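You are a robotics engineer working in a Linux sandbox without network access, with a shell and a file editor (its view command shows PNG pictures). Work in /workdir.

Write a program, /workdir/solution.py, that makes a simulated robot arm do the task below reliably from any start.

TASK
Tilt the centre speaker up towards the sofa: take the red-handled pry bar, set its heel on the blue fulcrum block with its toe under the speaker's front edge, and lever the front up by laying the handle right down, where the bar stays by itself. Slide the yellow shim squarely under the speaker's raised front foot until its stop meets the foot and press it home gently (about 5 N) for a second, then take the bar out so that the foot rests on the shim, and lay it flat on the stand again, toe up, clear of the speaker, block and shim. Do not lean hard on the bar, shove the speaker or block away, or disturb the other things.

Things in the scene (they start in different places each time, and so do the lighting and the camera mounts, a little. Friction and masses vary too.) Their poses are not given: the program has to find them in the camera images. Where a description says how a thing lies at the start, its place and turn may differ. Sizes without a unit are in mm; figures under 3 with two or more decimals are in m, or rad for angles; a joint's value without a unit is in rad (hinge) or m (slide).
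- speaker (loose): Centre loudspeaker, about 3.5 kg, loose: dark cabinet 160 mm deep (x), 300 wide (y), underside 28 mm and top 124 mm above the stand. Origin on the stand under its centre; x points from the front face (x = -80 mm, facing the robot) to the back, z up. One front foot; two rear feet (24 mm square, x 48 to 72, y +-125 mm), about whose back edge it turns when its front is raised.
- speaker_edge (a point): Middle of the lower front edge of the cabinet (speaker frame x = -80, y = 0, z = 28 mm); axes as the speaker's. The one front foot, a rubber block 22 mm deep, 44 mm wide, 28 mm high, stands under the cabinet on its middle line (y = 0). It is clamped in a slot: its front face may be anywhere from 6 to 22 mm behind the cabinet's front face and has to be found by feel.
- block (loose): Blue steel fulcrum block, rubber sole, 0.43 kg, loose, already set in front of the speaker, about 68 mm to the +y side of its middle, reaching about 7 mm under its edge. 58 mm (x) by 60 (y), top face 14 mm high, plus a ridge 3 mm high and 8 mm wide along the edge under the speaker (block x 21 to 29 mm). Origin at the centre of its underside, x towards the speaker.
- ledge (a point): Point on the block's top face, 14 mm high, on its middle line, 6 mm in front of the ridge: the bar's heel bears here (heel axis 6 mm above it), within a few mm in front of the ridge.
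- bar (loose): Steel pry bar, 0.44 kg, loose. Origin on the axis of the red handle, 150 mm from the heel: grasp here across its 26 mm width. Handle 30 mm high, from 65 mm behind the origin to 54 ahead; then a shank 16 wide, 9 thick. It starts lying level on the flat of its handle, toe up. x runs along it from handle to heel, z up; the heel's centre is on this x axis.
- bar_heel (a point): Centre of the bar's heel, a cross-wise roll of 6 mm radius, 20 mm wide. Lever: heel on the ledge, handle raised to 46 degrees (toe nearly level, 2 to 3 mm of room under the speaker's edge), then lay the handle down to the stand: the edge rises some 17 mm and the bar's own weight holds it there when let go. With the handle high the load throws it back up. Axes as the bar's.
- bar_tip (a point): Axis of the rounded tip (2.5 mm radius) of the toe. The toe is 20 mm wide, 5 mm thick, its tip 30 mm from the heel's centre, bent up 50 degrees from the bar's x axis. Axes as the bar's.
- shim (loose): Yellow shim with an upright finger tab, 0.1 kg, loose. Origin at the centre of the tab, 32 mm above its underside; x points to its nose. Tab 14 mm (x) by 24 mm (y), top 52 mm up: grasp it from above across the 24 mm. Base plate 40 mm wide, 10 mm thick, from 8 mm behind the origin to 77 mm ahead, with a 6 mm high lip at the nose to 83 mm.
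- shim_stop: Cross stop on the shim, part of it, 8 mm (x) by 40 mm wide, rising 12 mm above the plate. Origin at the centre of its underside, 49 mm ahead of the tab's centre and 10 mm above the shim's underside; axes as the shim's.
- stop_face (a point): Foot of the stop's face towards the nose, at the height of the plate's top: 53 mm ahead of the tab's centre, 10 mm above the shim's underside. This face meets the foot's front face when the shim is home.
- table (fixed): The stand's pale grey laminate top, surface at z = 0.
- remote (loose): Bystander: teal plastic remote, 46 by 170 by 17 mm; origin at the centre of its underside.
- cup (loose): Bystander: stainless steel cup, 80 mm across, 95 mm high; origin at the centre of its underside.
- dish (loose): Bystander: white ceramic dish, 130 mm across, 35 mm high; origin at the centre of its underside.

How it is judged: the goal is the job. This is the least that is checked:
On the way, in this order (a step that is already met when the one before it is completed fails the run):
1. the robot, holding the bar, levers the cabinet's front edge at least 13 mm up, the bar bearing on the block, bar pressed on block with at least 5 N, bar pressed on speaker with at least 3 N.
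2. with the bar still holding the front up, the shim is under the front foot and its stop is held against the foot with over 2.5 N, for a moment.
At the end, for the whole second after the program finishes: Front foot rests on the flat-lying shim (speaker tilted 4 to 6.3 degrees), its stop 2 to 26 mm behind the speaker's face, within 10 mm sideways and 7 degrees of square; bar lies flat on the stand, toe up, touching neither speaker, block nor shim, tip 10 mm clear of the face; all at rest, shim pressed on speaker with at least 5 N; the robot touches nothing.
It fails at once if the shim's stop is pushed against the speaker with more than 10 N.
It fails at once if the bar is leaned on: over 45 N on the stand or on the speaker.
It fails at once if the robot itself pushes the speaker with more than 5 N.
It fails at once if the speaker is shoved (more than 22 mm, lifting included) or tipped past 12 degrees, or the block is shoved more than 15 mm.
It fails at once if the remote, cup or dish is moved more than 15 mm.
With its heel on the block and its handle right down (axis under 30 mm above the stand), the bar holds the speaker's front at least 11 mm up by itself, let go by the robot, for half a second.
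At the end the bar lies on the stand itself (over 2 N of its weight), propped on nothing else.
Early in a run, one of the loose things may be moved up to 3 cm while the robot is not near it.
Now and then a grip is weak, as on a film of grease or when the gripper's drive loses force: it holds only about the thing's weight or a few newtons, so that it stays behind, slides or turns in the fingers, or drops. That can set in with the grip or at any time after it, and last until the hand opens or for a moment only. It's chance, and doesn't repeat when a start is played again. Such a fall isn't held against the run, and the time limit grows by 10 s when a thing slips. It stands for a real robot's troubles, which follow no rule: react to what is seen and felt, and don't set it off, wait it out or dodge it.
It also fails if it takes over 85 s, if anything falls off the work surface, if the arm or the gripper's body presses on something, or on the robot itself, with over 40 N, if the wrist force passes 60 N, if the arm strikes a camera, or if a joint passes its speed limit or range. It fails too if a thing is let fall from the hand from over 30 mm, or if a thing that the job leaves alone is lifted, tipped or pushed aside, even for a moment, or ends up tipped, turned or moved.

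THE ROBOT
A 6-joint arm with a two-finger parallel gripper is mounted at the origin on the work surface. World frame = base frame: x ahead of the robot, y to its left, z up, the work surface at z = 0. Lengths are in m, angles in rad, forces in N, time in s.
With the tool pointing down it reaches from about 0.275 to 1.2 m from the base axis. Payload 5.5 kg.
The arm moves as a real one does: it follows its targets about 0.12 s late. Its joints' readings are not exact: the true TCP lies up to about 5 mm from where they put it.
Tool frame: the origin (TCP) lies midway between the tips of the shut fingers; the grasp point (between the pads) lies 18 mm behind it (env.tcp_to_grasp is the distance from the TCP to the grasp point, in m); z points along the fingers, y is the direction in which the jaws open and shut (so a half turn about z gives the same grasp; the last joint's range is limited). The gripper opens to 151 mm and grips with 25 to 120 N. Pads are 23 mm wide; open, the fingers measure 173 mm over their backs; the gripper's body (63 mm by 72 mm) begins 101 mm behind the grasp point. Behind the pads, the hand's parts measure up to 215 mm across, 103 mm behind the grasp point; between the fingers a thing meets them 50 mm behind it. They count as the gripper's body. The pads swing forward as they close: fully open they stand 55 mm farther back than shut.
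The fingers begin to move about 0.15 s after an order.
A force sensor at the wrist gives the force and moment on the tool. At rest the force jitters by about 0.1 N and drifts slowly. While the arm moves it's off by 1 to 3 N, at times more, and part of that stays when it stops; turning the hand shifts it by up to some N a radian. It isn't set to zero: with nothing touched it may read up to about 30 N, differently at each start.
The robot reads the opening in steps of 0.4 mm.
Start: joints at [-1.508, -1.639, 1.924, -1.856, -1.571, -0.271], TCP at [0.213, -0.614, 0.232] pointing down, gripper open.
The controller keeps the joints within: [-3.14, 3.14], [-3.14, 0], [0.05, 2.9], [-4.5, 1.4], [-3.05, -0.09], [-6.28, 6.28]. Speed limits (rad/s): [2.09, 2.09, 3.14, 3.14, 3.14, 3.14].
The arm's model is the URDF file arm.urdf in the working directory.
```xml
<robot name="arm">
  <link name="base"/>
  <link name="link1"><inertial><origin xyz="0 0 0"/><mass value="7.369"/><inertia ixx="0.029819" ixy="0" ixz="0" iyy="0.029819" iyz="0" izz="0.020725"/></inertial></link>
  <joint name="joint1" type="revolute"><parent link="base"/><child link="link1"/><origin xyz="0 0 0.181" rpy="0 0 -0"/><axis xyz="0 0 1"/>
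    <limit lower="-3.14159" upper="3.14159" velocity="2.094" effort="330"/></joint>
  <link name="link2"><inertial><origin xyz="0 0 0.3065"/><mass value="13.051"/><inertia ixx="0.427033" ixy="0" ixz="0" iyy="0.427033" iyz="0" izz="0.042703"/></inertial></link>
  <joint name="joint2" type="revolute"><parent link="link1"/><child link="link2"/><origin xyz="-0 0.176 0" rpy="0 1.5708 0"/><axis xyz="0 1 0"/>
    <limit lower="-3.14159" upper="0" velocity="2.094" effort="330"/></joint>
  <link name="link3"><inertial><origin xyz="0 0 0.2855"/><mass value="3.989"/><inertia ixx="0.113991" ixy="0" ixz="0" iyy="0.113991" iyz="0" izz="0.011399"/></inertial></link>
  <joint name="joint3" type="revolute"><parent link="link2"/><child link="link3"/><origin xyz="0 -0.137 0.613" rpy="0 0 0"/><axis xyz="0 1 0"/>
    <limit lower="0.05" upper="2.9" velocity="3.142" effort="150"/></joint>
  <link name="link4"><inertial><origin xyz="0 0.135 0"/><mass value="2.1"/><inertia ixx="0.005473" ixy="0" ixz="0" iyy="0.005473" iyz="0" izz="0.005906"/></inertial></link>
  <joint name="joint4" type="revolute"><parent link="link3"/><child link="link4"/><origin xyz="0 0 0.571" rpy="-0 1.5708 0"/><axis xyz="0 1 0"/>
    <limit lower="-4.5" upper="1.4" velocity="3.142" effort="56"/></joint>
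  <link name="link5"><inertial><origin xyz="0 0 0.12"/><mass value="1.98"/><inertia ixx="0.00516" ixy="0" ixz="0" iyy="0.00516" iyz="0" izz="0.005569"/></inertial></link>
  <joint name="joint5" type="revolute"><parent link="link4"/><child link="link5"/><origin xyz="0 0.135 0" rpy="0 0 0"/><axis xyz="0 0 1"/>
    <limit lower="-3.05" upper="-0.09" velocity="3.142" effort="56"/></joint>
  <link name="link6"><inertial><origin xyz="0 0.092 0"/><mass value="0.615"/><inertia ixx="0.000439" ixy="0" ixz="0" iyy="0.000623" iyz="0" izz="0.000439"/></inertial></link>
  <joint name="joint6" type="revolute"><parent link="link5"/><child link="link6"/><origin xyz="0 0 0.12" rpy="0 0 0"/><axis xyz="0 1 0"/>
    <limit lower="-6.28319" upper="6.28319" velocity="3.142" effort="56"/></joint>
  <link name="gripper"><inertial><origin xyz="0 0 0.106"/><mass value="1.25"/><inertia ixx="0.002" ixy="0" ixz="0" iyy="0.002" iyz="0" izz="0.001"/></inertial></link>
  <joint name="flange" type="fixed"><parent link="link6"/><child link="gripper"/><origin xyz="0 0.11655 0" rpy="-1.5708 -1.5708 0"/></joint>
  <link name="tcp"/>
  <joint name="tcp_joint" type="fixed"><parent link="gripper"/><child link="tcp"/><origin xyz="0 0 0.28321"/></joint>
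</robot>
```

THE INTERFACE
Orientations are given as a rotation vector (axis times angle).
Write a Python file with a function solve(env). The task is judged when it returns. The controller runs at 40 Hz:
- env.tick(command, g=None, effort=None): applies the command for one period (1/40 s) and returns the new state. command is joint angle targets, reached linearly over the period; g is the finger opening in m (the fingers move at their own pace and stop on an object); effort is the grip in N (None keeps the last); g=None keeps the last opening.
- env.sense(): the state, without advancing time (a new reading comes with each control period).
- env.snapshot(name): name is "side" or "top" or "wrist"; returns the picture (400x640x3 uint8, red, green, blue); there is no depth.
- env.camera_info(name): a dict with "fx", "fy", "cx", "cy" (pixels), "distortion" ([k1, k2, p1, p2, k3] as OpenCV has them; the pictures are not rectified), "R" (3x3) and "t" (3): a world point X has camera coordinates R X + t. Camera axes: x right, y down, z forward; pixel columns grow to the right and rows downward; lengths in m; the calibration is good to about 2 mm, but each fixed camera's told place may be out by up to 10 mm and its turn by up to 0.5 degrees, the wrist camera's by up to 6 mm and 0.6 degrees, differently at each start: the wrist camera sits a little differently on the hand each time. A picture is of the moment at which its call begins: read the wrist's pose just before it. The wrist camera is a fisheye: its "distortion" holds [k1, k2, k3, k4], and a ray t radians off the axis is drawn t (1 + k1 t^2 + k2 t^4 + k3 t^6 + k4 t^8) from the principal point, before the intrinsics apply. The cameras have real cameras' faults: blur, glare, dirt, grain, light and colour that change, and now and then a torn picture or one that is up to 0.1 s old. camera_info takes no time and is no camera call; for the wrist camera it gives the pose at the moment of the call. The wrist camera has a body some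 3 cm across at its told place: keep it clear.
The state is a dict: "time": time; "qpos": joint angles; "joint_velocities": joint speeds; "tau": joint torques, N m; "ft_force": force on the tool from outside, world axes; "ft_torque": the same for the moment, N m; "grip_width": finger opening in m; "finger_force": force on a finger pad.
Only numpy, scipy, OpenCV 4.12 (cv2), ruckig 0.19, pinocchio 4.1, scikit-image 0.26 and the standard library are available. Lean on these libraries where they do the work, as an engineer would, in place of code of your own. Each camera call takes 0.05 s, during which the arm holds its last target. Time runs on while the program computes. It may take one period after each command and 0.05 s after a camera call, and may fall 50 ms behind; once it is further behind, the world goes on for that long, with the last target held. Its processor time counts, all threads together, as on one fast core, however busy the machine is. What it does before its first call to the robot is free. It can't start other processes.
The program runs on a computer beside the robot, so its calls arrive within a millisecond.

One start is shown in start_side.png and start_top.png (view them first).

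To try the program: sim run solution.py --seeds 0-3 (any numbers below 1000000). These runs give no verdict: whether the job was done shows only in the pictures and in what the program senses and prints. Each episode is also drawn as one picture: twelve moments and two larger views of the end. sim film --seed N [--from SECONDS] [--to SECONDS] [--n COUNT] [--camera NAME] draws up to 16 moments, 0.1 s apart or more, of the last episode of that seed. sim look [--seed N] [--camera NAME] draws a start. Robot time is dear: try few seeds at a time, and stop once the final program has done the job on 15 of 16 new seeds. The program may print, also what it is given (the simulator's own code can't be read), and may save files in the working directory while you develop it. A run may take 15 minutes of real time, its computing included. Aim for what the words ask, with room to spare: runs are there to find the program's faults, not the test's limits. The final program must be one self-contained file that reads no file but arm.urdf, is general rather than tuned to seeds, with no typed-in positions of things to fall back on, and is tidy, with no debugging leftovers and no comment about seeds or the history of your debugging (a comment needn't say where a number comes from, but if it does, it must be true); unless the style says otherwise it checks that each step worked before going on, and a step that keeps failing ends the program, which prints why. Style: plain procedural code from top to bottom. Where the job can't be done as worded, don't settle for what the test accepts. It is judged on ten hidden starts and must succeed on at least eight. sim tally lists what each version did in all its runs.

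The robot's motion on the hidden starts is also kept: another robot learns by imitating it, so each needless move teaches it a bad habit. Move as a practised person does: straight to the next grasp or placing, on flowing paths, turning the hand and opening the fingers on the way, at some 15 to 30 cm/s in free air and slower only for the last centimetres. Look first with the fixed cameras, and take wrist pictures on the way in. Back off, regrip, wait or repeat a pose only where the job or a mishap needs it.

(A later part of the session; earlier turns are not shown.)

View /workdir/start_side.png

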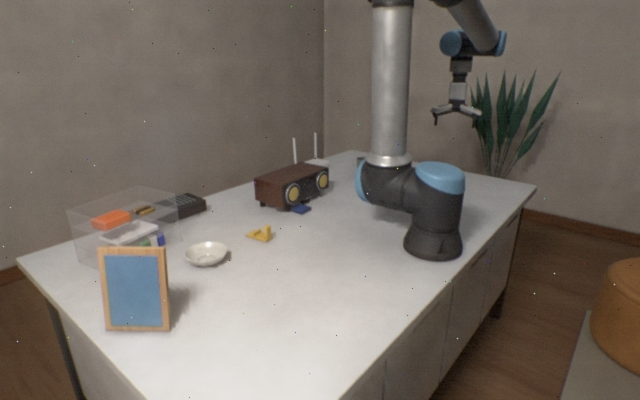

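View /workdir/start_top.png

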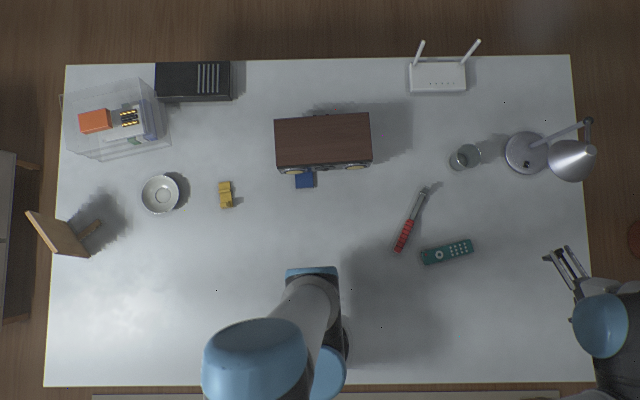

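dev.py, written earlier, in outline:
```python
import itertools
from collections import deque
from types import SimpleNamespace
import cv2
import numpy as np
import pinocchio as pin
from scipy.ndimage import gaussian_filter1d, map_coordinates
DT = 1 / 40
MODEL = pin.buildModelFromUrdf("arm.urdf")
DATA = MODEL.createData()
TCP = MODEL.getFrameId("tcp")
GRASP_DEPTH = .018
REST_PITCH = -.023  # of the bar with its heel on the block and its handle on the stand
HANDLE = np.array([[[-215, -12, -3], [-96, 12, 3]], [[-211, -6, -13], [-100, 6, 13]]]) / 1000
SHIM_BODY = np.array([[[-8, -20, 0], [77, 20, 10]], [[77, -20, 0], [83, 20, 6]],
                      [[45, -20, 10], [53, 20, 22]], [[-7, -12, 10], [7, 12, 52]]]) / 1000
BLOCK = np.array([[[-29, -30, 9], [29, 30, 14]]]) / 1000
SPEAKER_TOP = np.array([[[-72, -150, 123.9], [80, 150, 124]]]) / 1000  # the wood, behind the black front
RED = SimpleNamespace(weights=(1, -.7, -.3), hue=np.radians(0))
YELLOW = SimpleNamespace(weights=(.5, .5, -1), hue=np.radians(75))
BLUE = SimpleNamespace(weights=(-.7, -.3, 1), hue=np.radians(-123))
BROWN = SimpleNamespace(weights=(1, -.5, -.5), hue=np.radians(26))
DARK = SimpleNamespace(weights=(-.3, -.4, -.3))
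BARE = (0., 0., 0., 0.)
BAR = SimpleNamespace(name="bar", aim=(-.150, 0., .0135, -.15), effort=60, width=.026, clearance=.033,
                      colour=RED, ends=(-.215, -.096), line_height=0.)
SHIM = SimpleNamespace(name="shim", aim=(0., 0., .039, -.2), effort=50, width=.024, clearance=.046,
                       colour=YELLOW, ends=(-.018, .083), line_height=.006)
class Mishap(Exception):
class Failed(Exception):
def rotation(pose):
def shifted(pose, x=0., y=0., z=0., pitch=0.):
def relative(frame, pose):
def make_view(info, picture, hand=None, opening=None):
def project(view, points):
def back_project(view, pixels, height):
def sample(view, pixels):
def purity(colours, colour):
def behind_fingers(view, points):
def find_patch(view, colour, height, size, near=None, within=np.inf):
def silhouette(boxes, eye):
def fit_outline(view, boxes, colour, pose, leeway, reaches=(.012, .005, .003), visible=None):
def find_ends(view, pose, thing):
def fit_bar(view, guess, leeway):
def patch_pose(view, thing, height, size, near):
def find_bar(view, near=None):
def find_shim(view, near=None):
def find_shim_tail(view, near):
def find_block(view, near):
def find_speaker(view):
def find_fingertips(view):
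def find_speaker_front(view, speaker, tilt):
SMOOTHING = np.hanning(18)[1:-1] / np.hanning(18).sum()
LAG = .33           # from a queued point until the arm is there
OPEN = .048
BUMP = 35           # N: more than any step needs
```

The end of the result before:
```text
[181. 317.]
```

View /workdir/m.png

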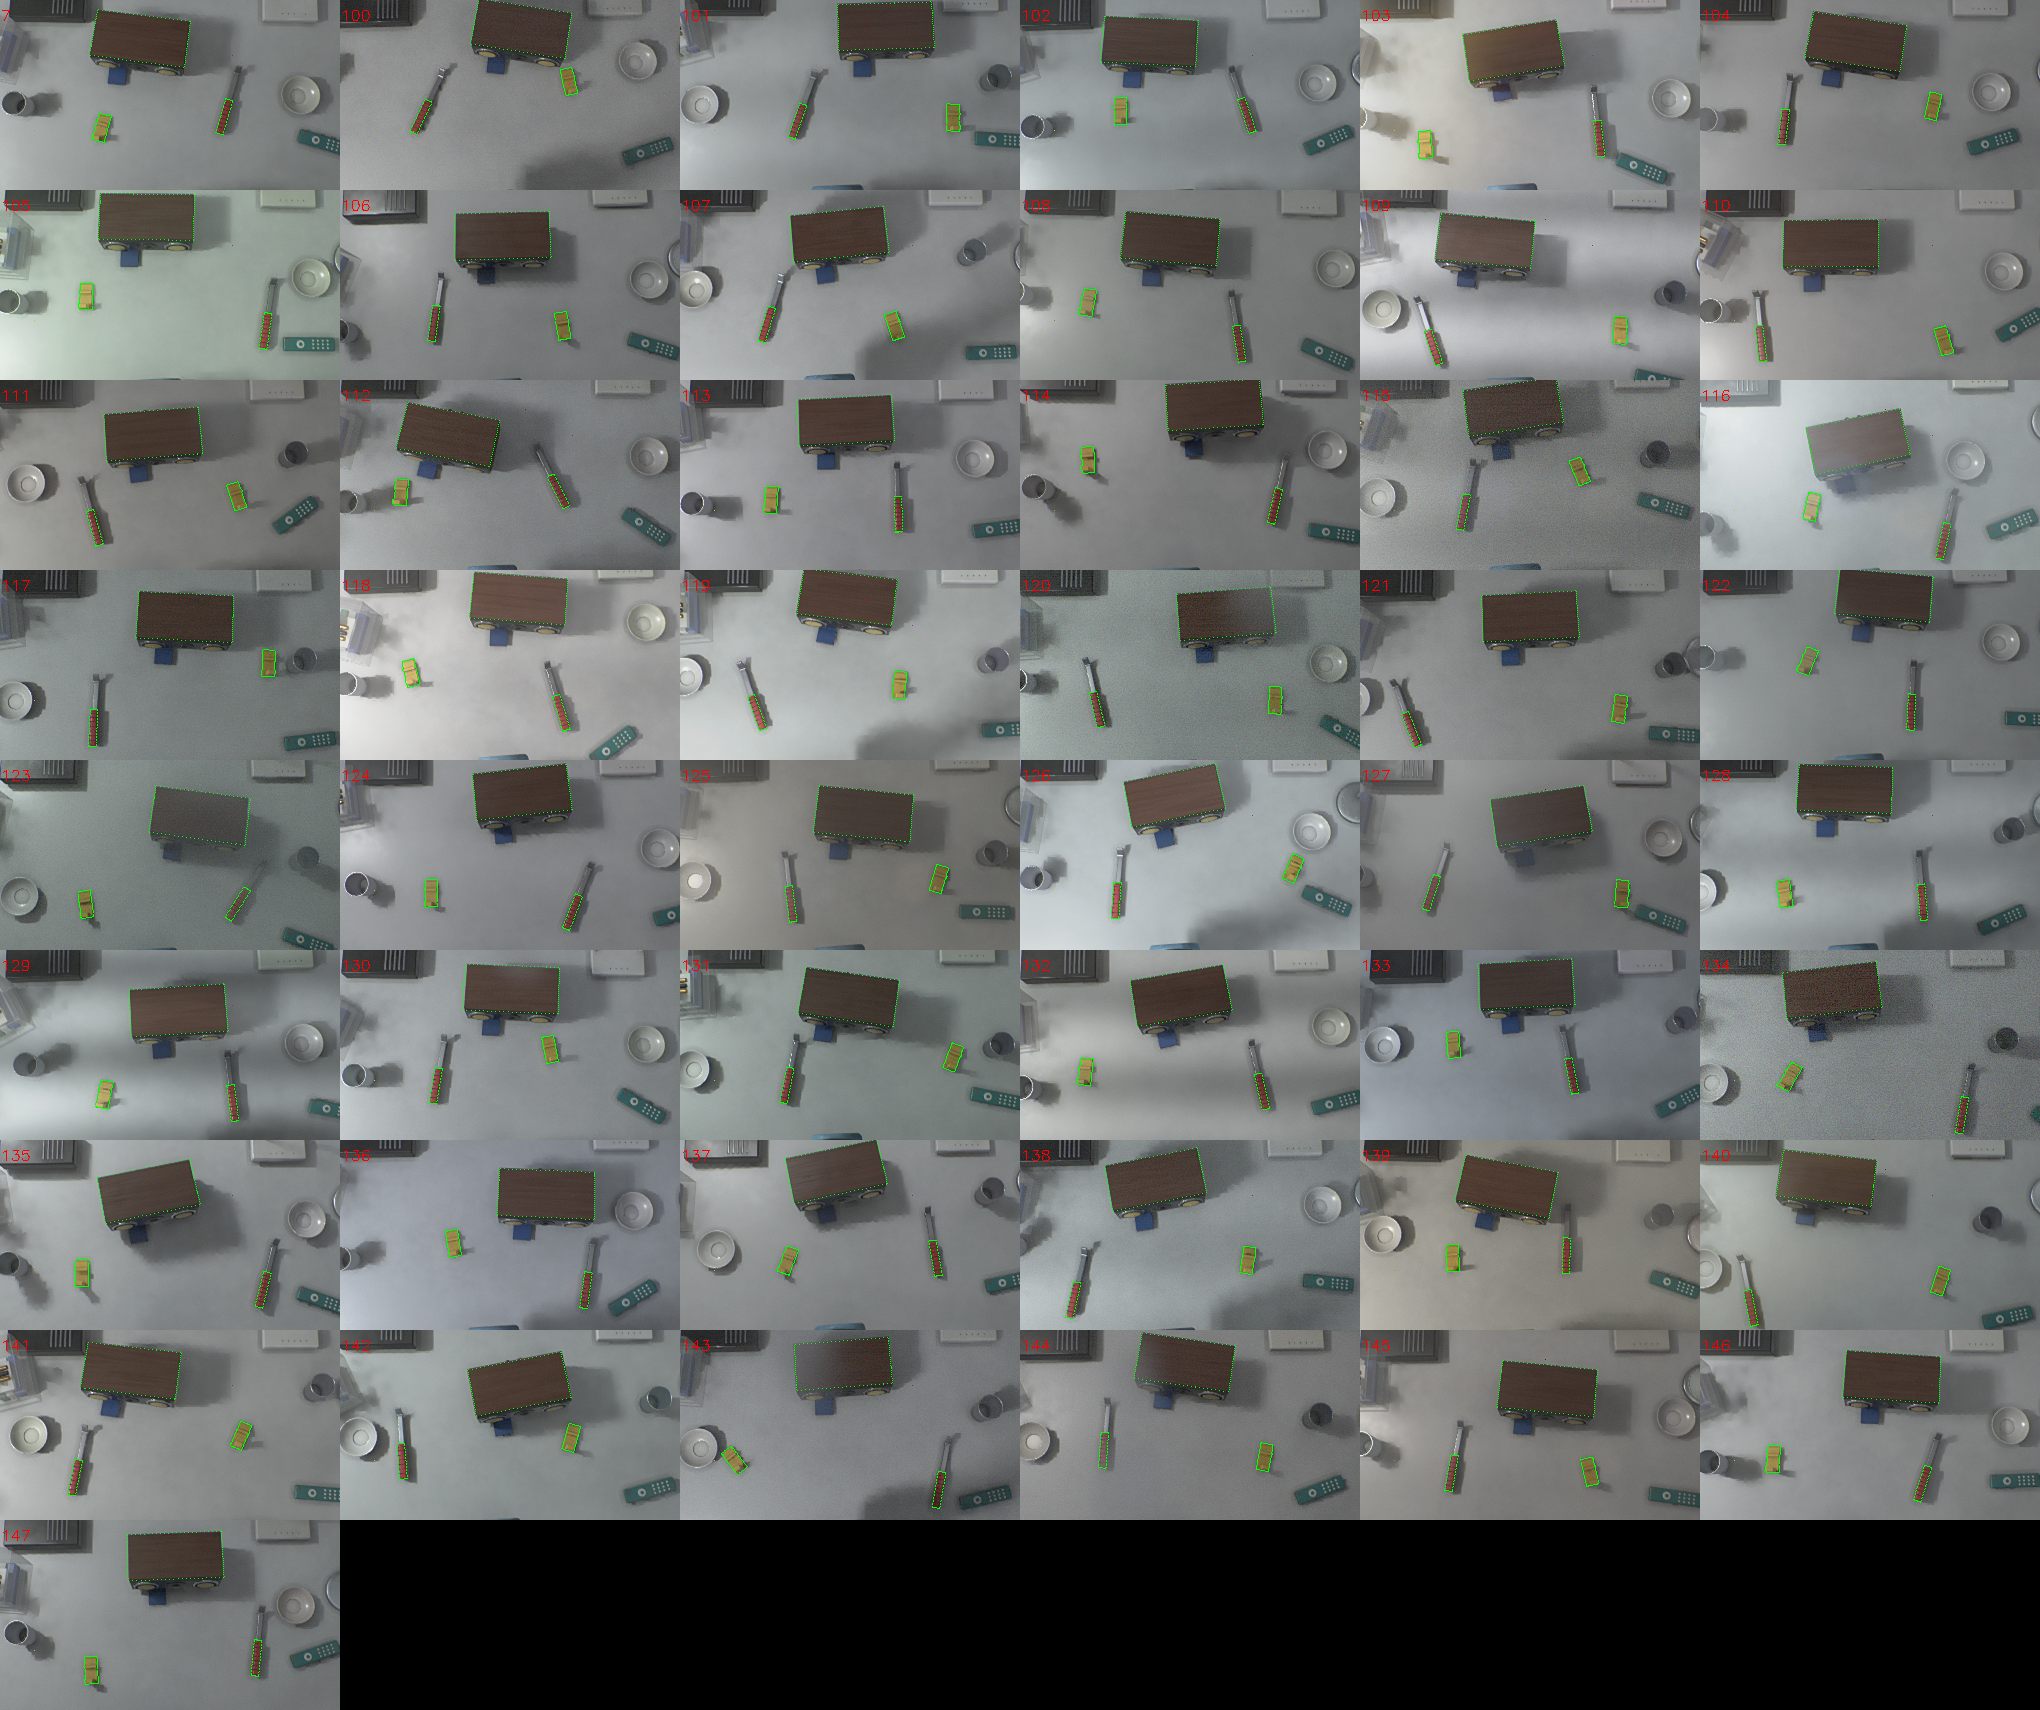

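```bash
cd /workdir; cat > t6.py <<'E'
import dev as S,pickle,numpy as np,sys,time
np.set_printoptions(precision=1,suppress=True)
for f in sys.argv[1:]:
  log,pics,ce=pickle.load(open(f'd/r_{f}.pkl','rb')); print(f)
  S.survey(S.make_view(pics[0][1],pics[0][3])); sc=S.scene; sc.block=S.block_place(sc.speaker); got=False
  for n,c,s,im in pics[1:]:
    if n!='wrist': continue
    h=S.hand_pose(s['qpos']); v=S.make_view(c,im,h,s['grip_width']); v.eye-=S.rotation(h)@ce; t=time.time(); k=np.array([1e3,1e3,1e3,57.3,57.3])
    if s['finger_force']>1:
        th=S.BAR if s['finger_force']>56 else S.SHIM
        o=(th.name,S.find_ends(v,S.held_pose(h,th.aim),th)*1e3)
        r=S.relative(sc.block,S.held_pose(h,th.aim))
        if th is S.BAR and abs(r[0]+.052)<.015 and .03<abs(r[1])<.08 and r[2]>.045 and r[4]<.1:
            b=S.find_block(v,sc.block); o+=('block',b is not None and S.relative(sc.block,b)*k); sc.block=b if b is not None else sc.block
    else:
        b=S.locate_bar(v); t1=time.time()-t; sh=S.find_shim(v); o=('bar',b is not None and S.relative(sc.block,b)*k,'%.0fms'%(t1*1e3),'shim',sh is not None and S.relative(sc.block,sh)*k)
    print('%.2f'%s['time'],*o,'%.0fms'%(1e3*(time.time()-t)))
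E
python3 t6.py 0374 3896 8272
```

```text
0374
2.33 bar [  62.5 -389.7   15.    -8.5    0. ] 34ms shim False 51ms
3.73 bar [-2.  2.] 3ms
4.30 bar [-2.   2.5] 2ms
6.05 bar [-1.5  2.5] block [ 6.  19.   0.   2.1  0. ] 35ms
8.28 bar [ -64.3 -103.5   15.   -11.2    0. ] 38ms shim [-197.4   41.4    0.    -8.7    0. ] 80ms
9.40 bar [ -65.7 -103.9   15.   -11.5    0. ] 32ms shim [-198.8   42.     0.    -7.7    0. ] 79ms
10.80 bar [-1.5  2. ] 3ms
11.38 bar [-1.5  2. ] 3ms
11.75 bar [-1.  2.] block [0.6 5.4 0.  2.2 0. ] 33ms
13.15 bar [-2.5  2. ] 3ms
24.30 bar [-77.    2.   15.    0.6   0. ] 25ms shim [-196.3   44.     0.   -10.4    0. ] 60ms
24.90 bar [-76.9   2.1  15.    0.6   0. ] 29ms shim [-196.    43.8    0.   -10.3    0. ] 67ms
26.30 bar [-1.   1.5] 2ms
26.88 bar [-1.5  1.5] 2ms
27.27 bar [-1.5  1.5] block [ 1.3 -9.   0.  -1.5  0. ] 35ms
28.68 bar [-2.5  1. ] 3ms
33.42 bar [13.3 -3.6 20.  -0.2 38.2] 56ms shim False 85ms
33.55 bar [13.3 -3.6 20.  -0.2 38.5] 50ms shim False 75ms
33.67 bar [13.  -3.8 20.  -0.3 38.5] 57ms shim False 81ms
34.73 bar False 143ms shim False 173ms
34.85 bar False 135ms shim False 163ms
3896
2.08 bar [ -73.  -374.2   15.    -1.8    0. ] 29ms shim False 65ms
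3.52 bar [-8.5 -5. ] 3ms
4.03 bar [-8.5 -4.5] 2ms
4.08 bar [-8.5 -4.5] 2ms
5.95 bar [ -78.2 -372.3   15.    -1.7    0. ] 24ms shim False 67ms
6.42 bar [ -78.7 -371.    15.    -1.3    0. ] 25ms shim False 64ms
7.85 bar [-4.  -0.5] 2ms
8.35 bar [-3.5  0. ] 2ms
9.85 bar [-4.5  1. ] block [10.5  1.2  0.   1.5  0. ] 17ms
11.22 bar [-4.5  0. ] 2ms
18.10 bar [ 7.9 -0.9 20.  -0.2 -1.3] 26ms shim False 67ms
19.18 bar [ 9.7  2.5 20.  -0.2 -1.3] 29ms shim [-90.9 157.2   0.  -19.9   0. ] 61ms
20.73 shim [-1.   1.5] 2ms
21.30 shim [0.  1.5] 2ms
22.62 shim [1.  3.5] 2ms
30.45 bar [ 5.   2.4 20.  -0.3 -1.3] 25ms shim False 69ms
31.88 bar [0.  3.5] 2ms
33.62 bar [1. 4.] 2ms
36.23 bar [-72.   -2.5  15.   -0.5   0. ] 23ms shim [-24.4 -83.5   0.   -3.2   0. ] 67ms
8272
1.88 bar [  17.8 -416.5   15.    -7.6    0. ] 28ms shim False 70ms
3.27 bar [0.5 0.5] 2ms
3.85 bar [0.  0.5] 2ms
5.55 bar [0.5 0.5] block [10.2  4.4  0.  -1.2  0. ] 18ms
6.95 bar [-0.5  0.5] 2ms
13.97 bar [11.8  0.1 20.  -0.4 -1.3] 26ms shim [  78.5 -235.9    0.   -61.3    0. ] 67ms
15.53 bar False 66ms shim [-152.5  292.7    0.     5.2    0. ] 94ms
17.05 shim [4.  0.5] 3ms
17.70 shim [4. 0.] 2ms
19.52 shim [4.5 0.5] 2ms
27.43 bar [11.9  1.2 20.  -0.3 -1.3] 24ms shim False 70ms
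28.82 bar [2.  1.5] 2ms
30.48 bar [2.5 1.5] 3ms
32.98 bar [-76.6  -0.1  15.   -0.3   0. ] 25ms shim False 71ms
34.30 bar False 43ms shim False 97ms
```

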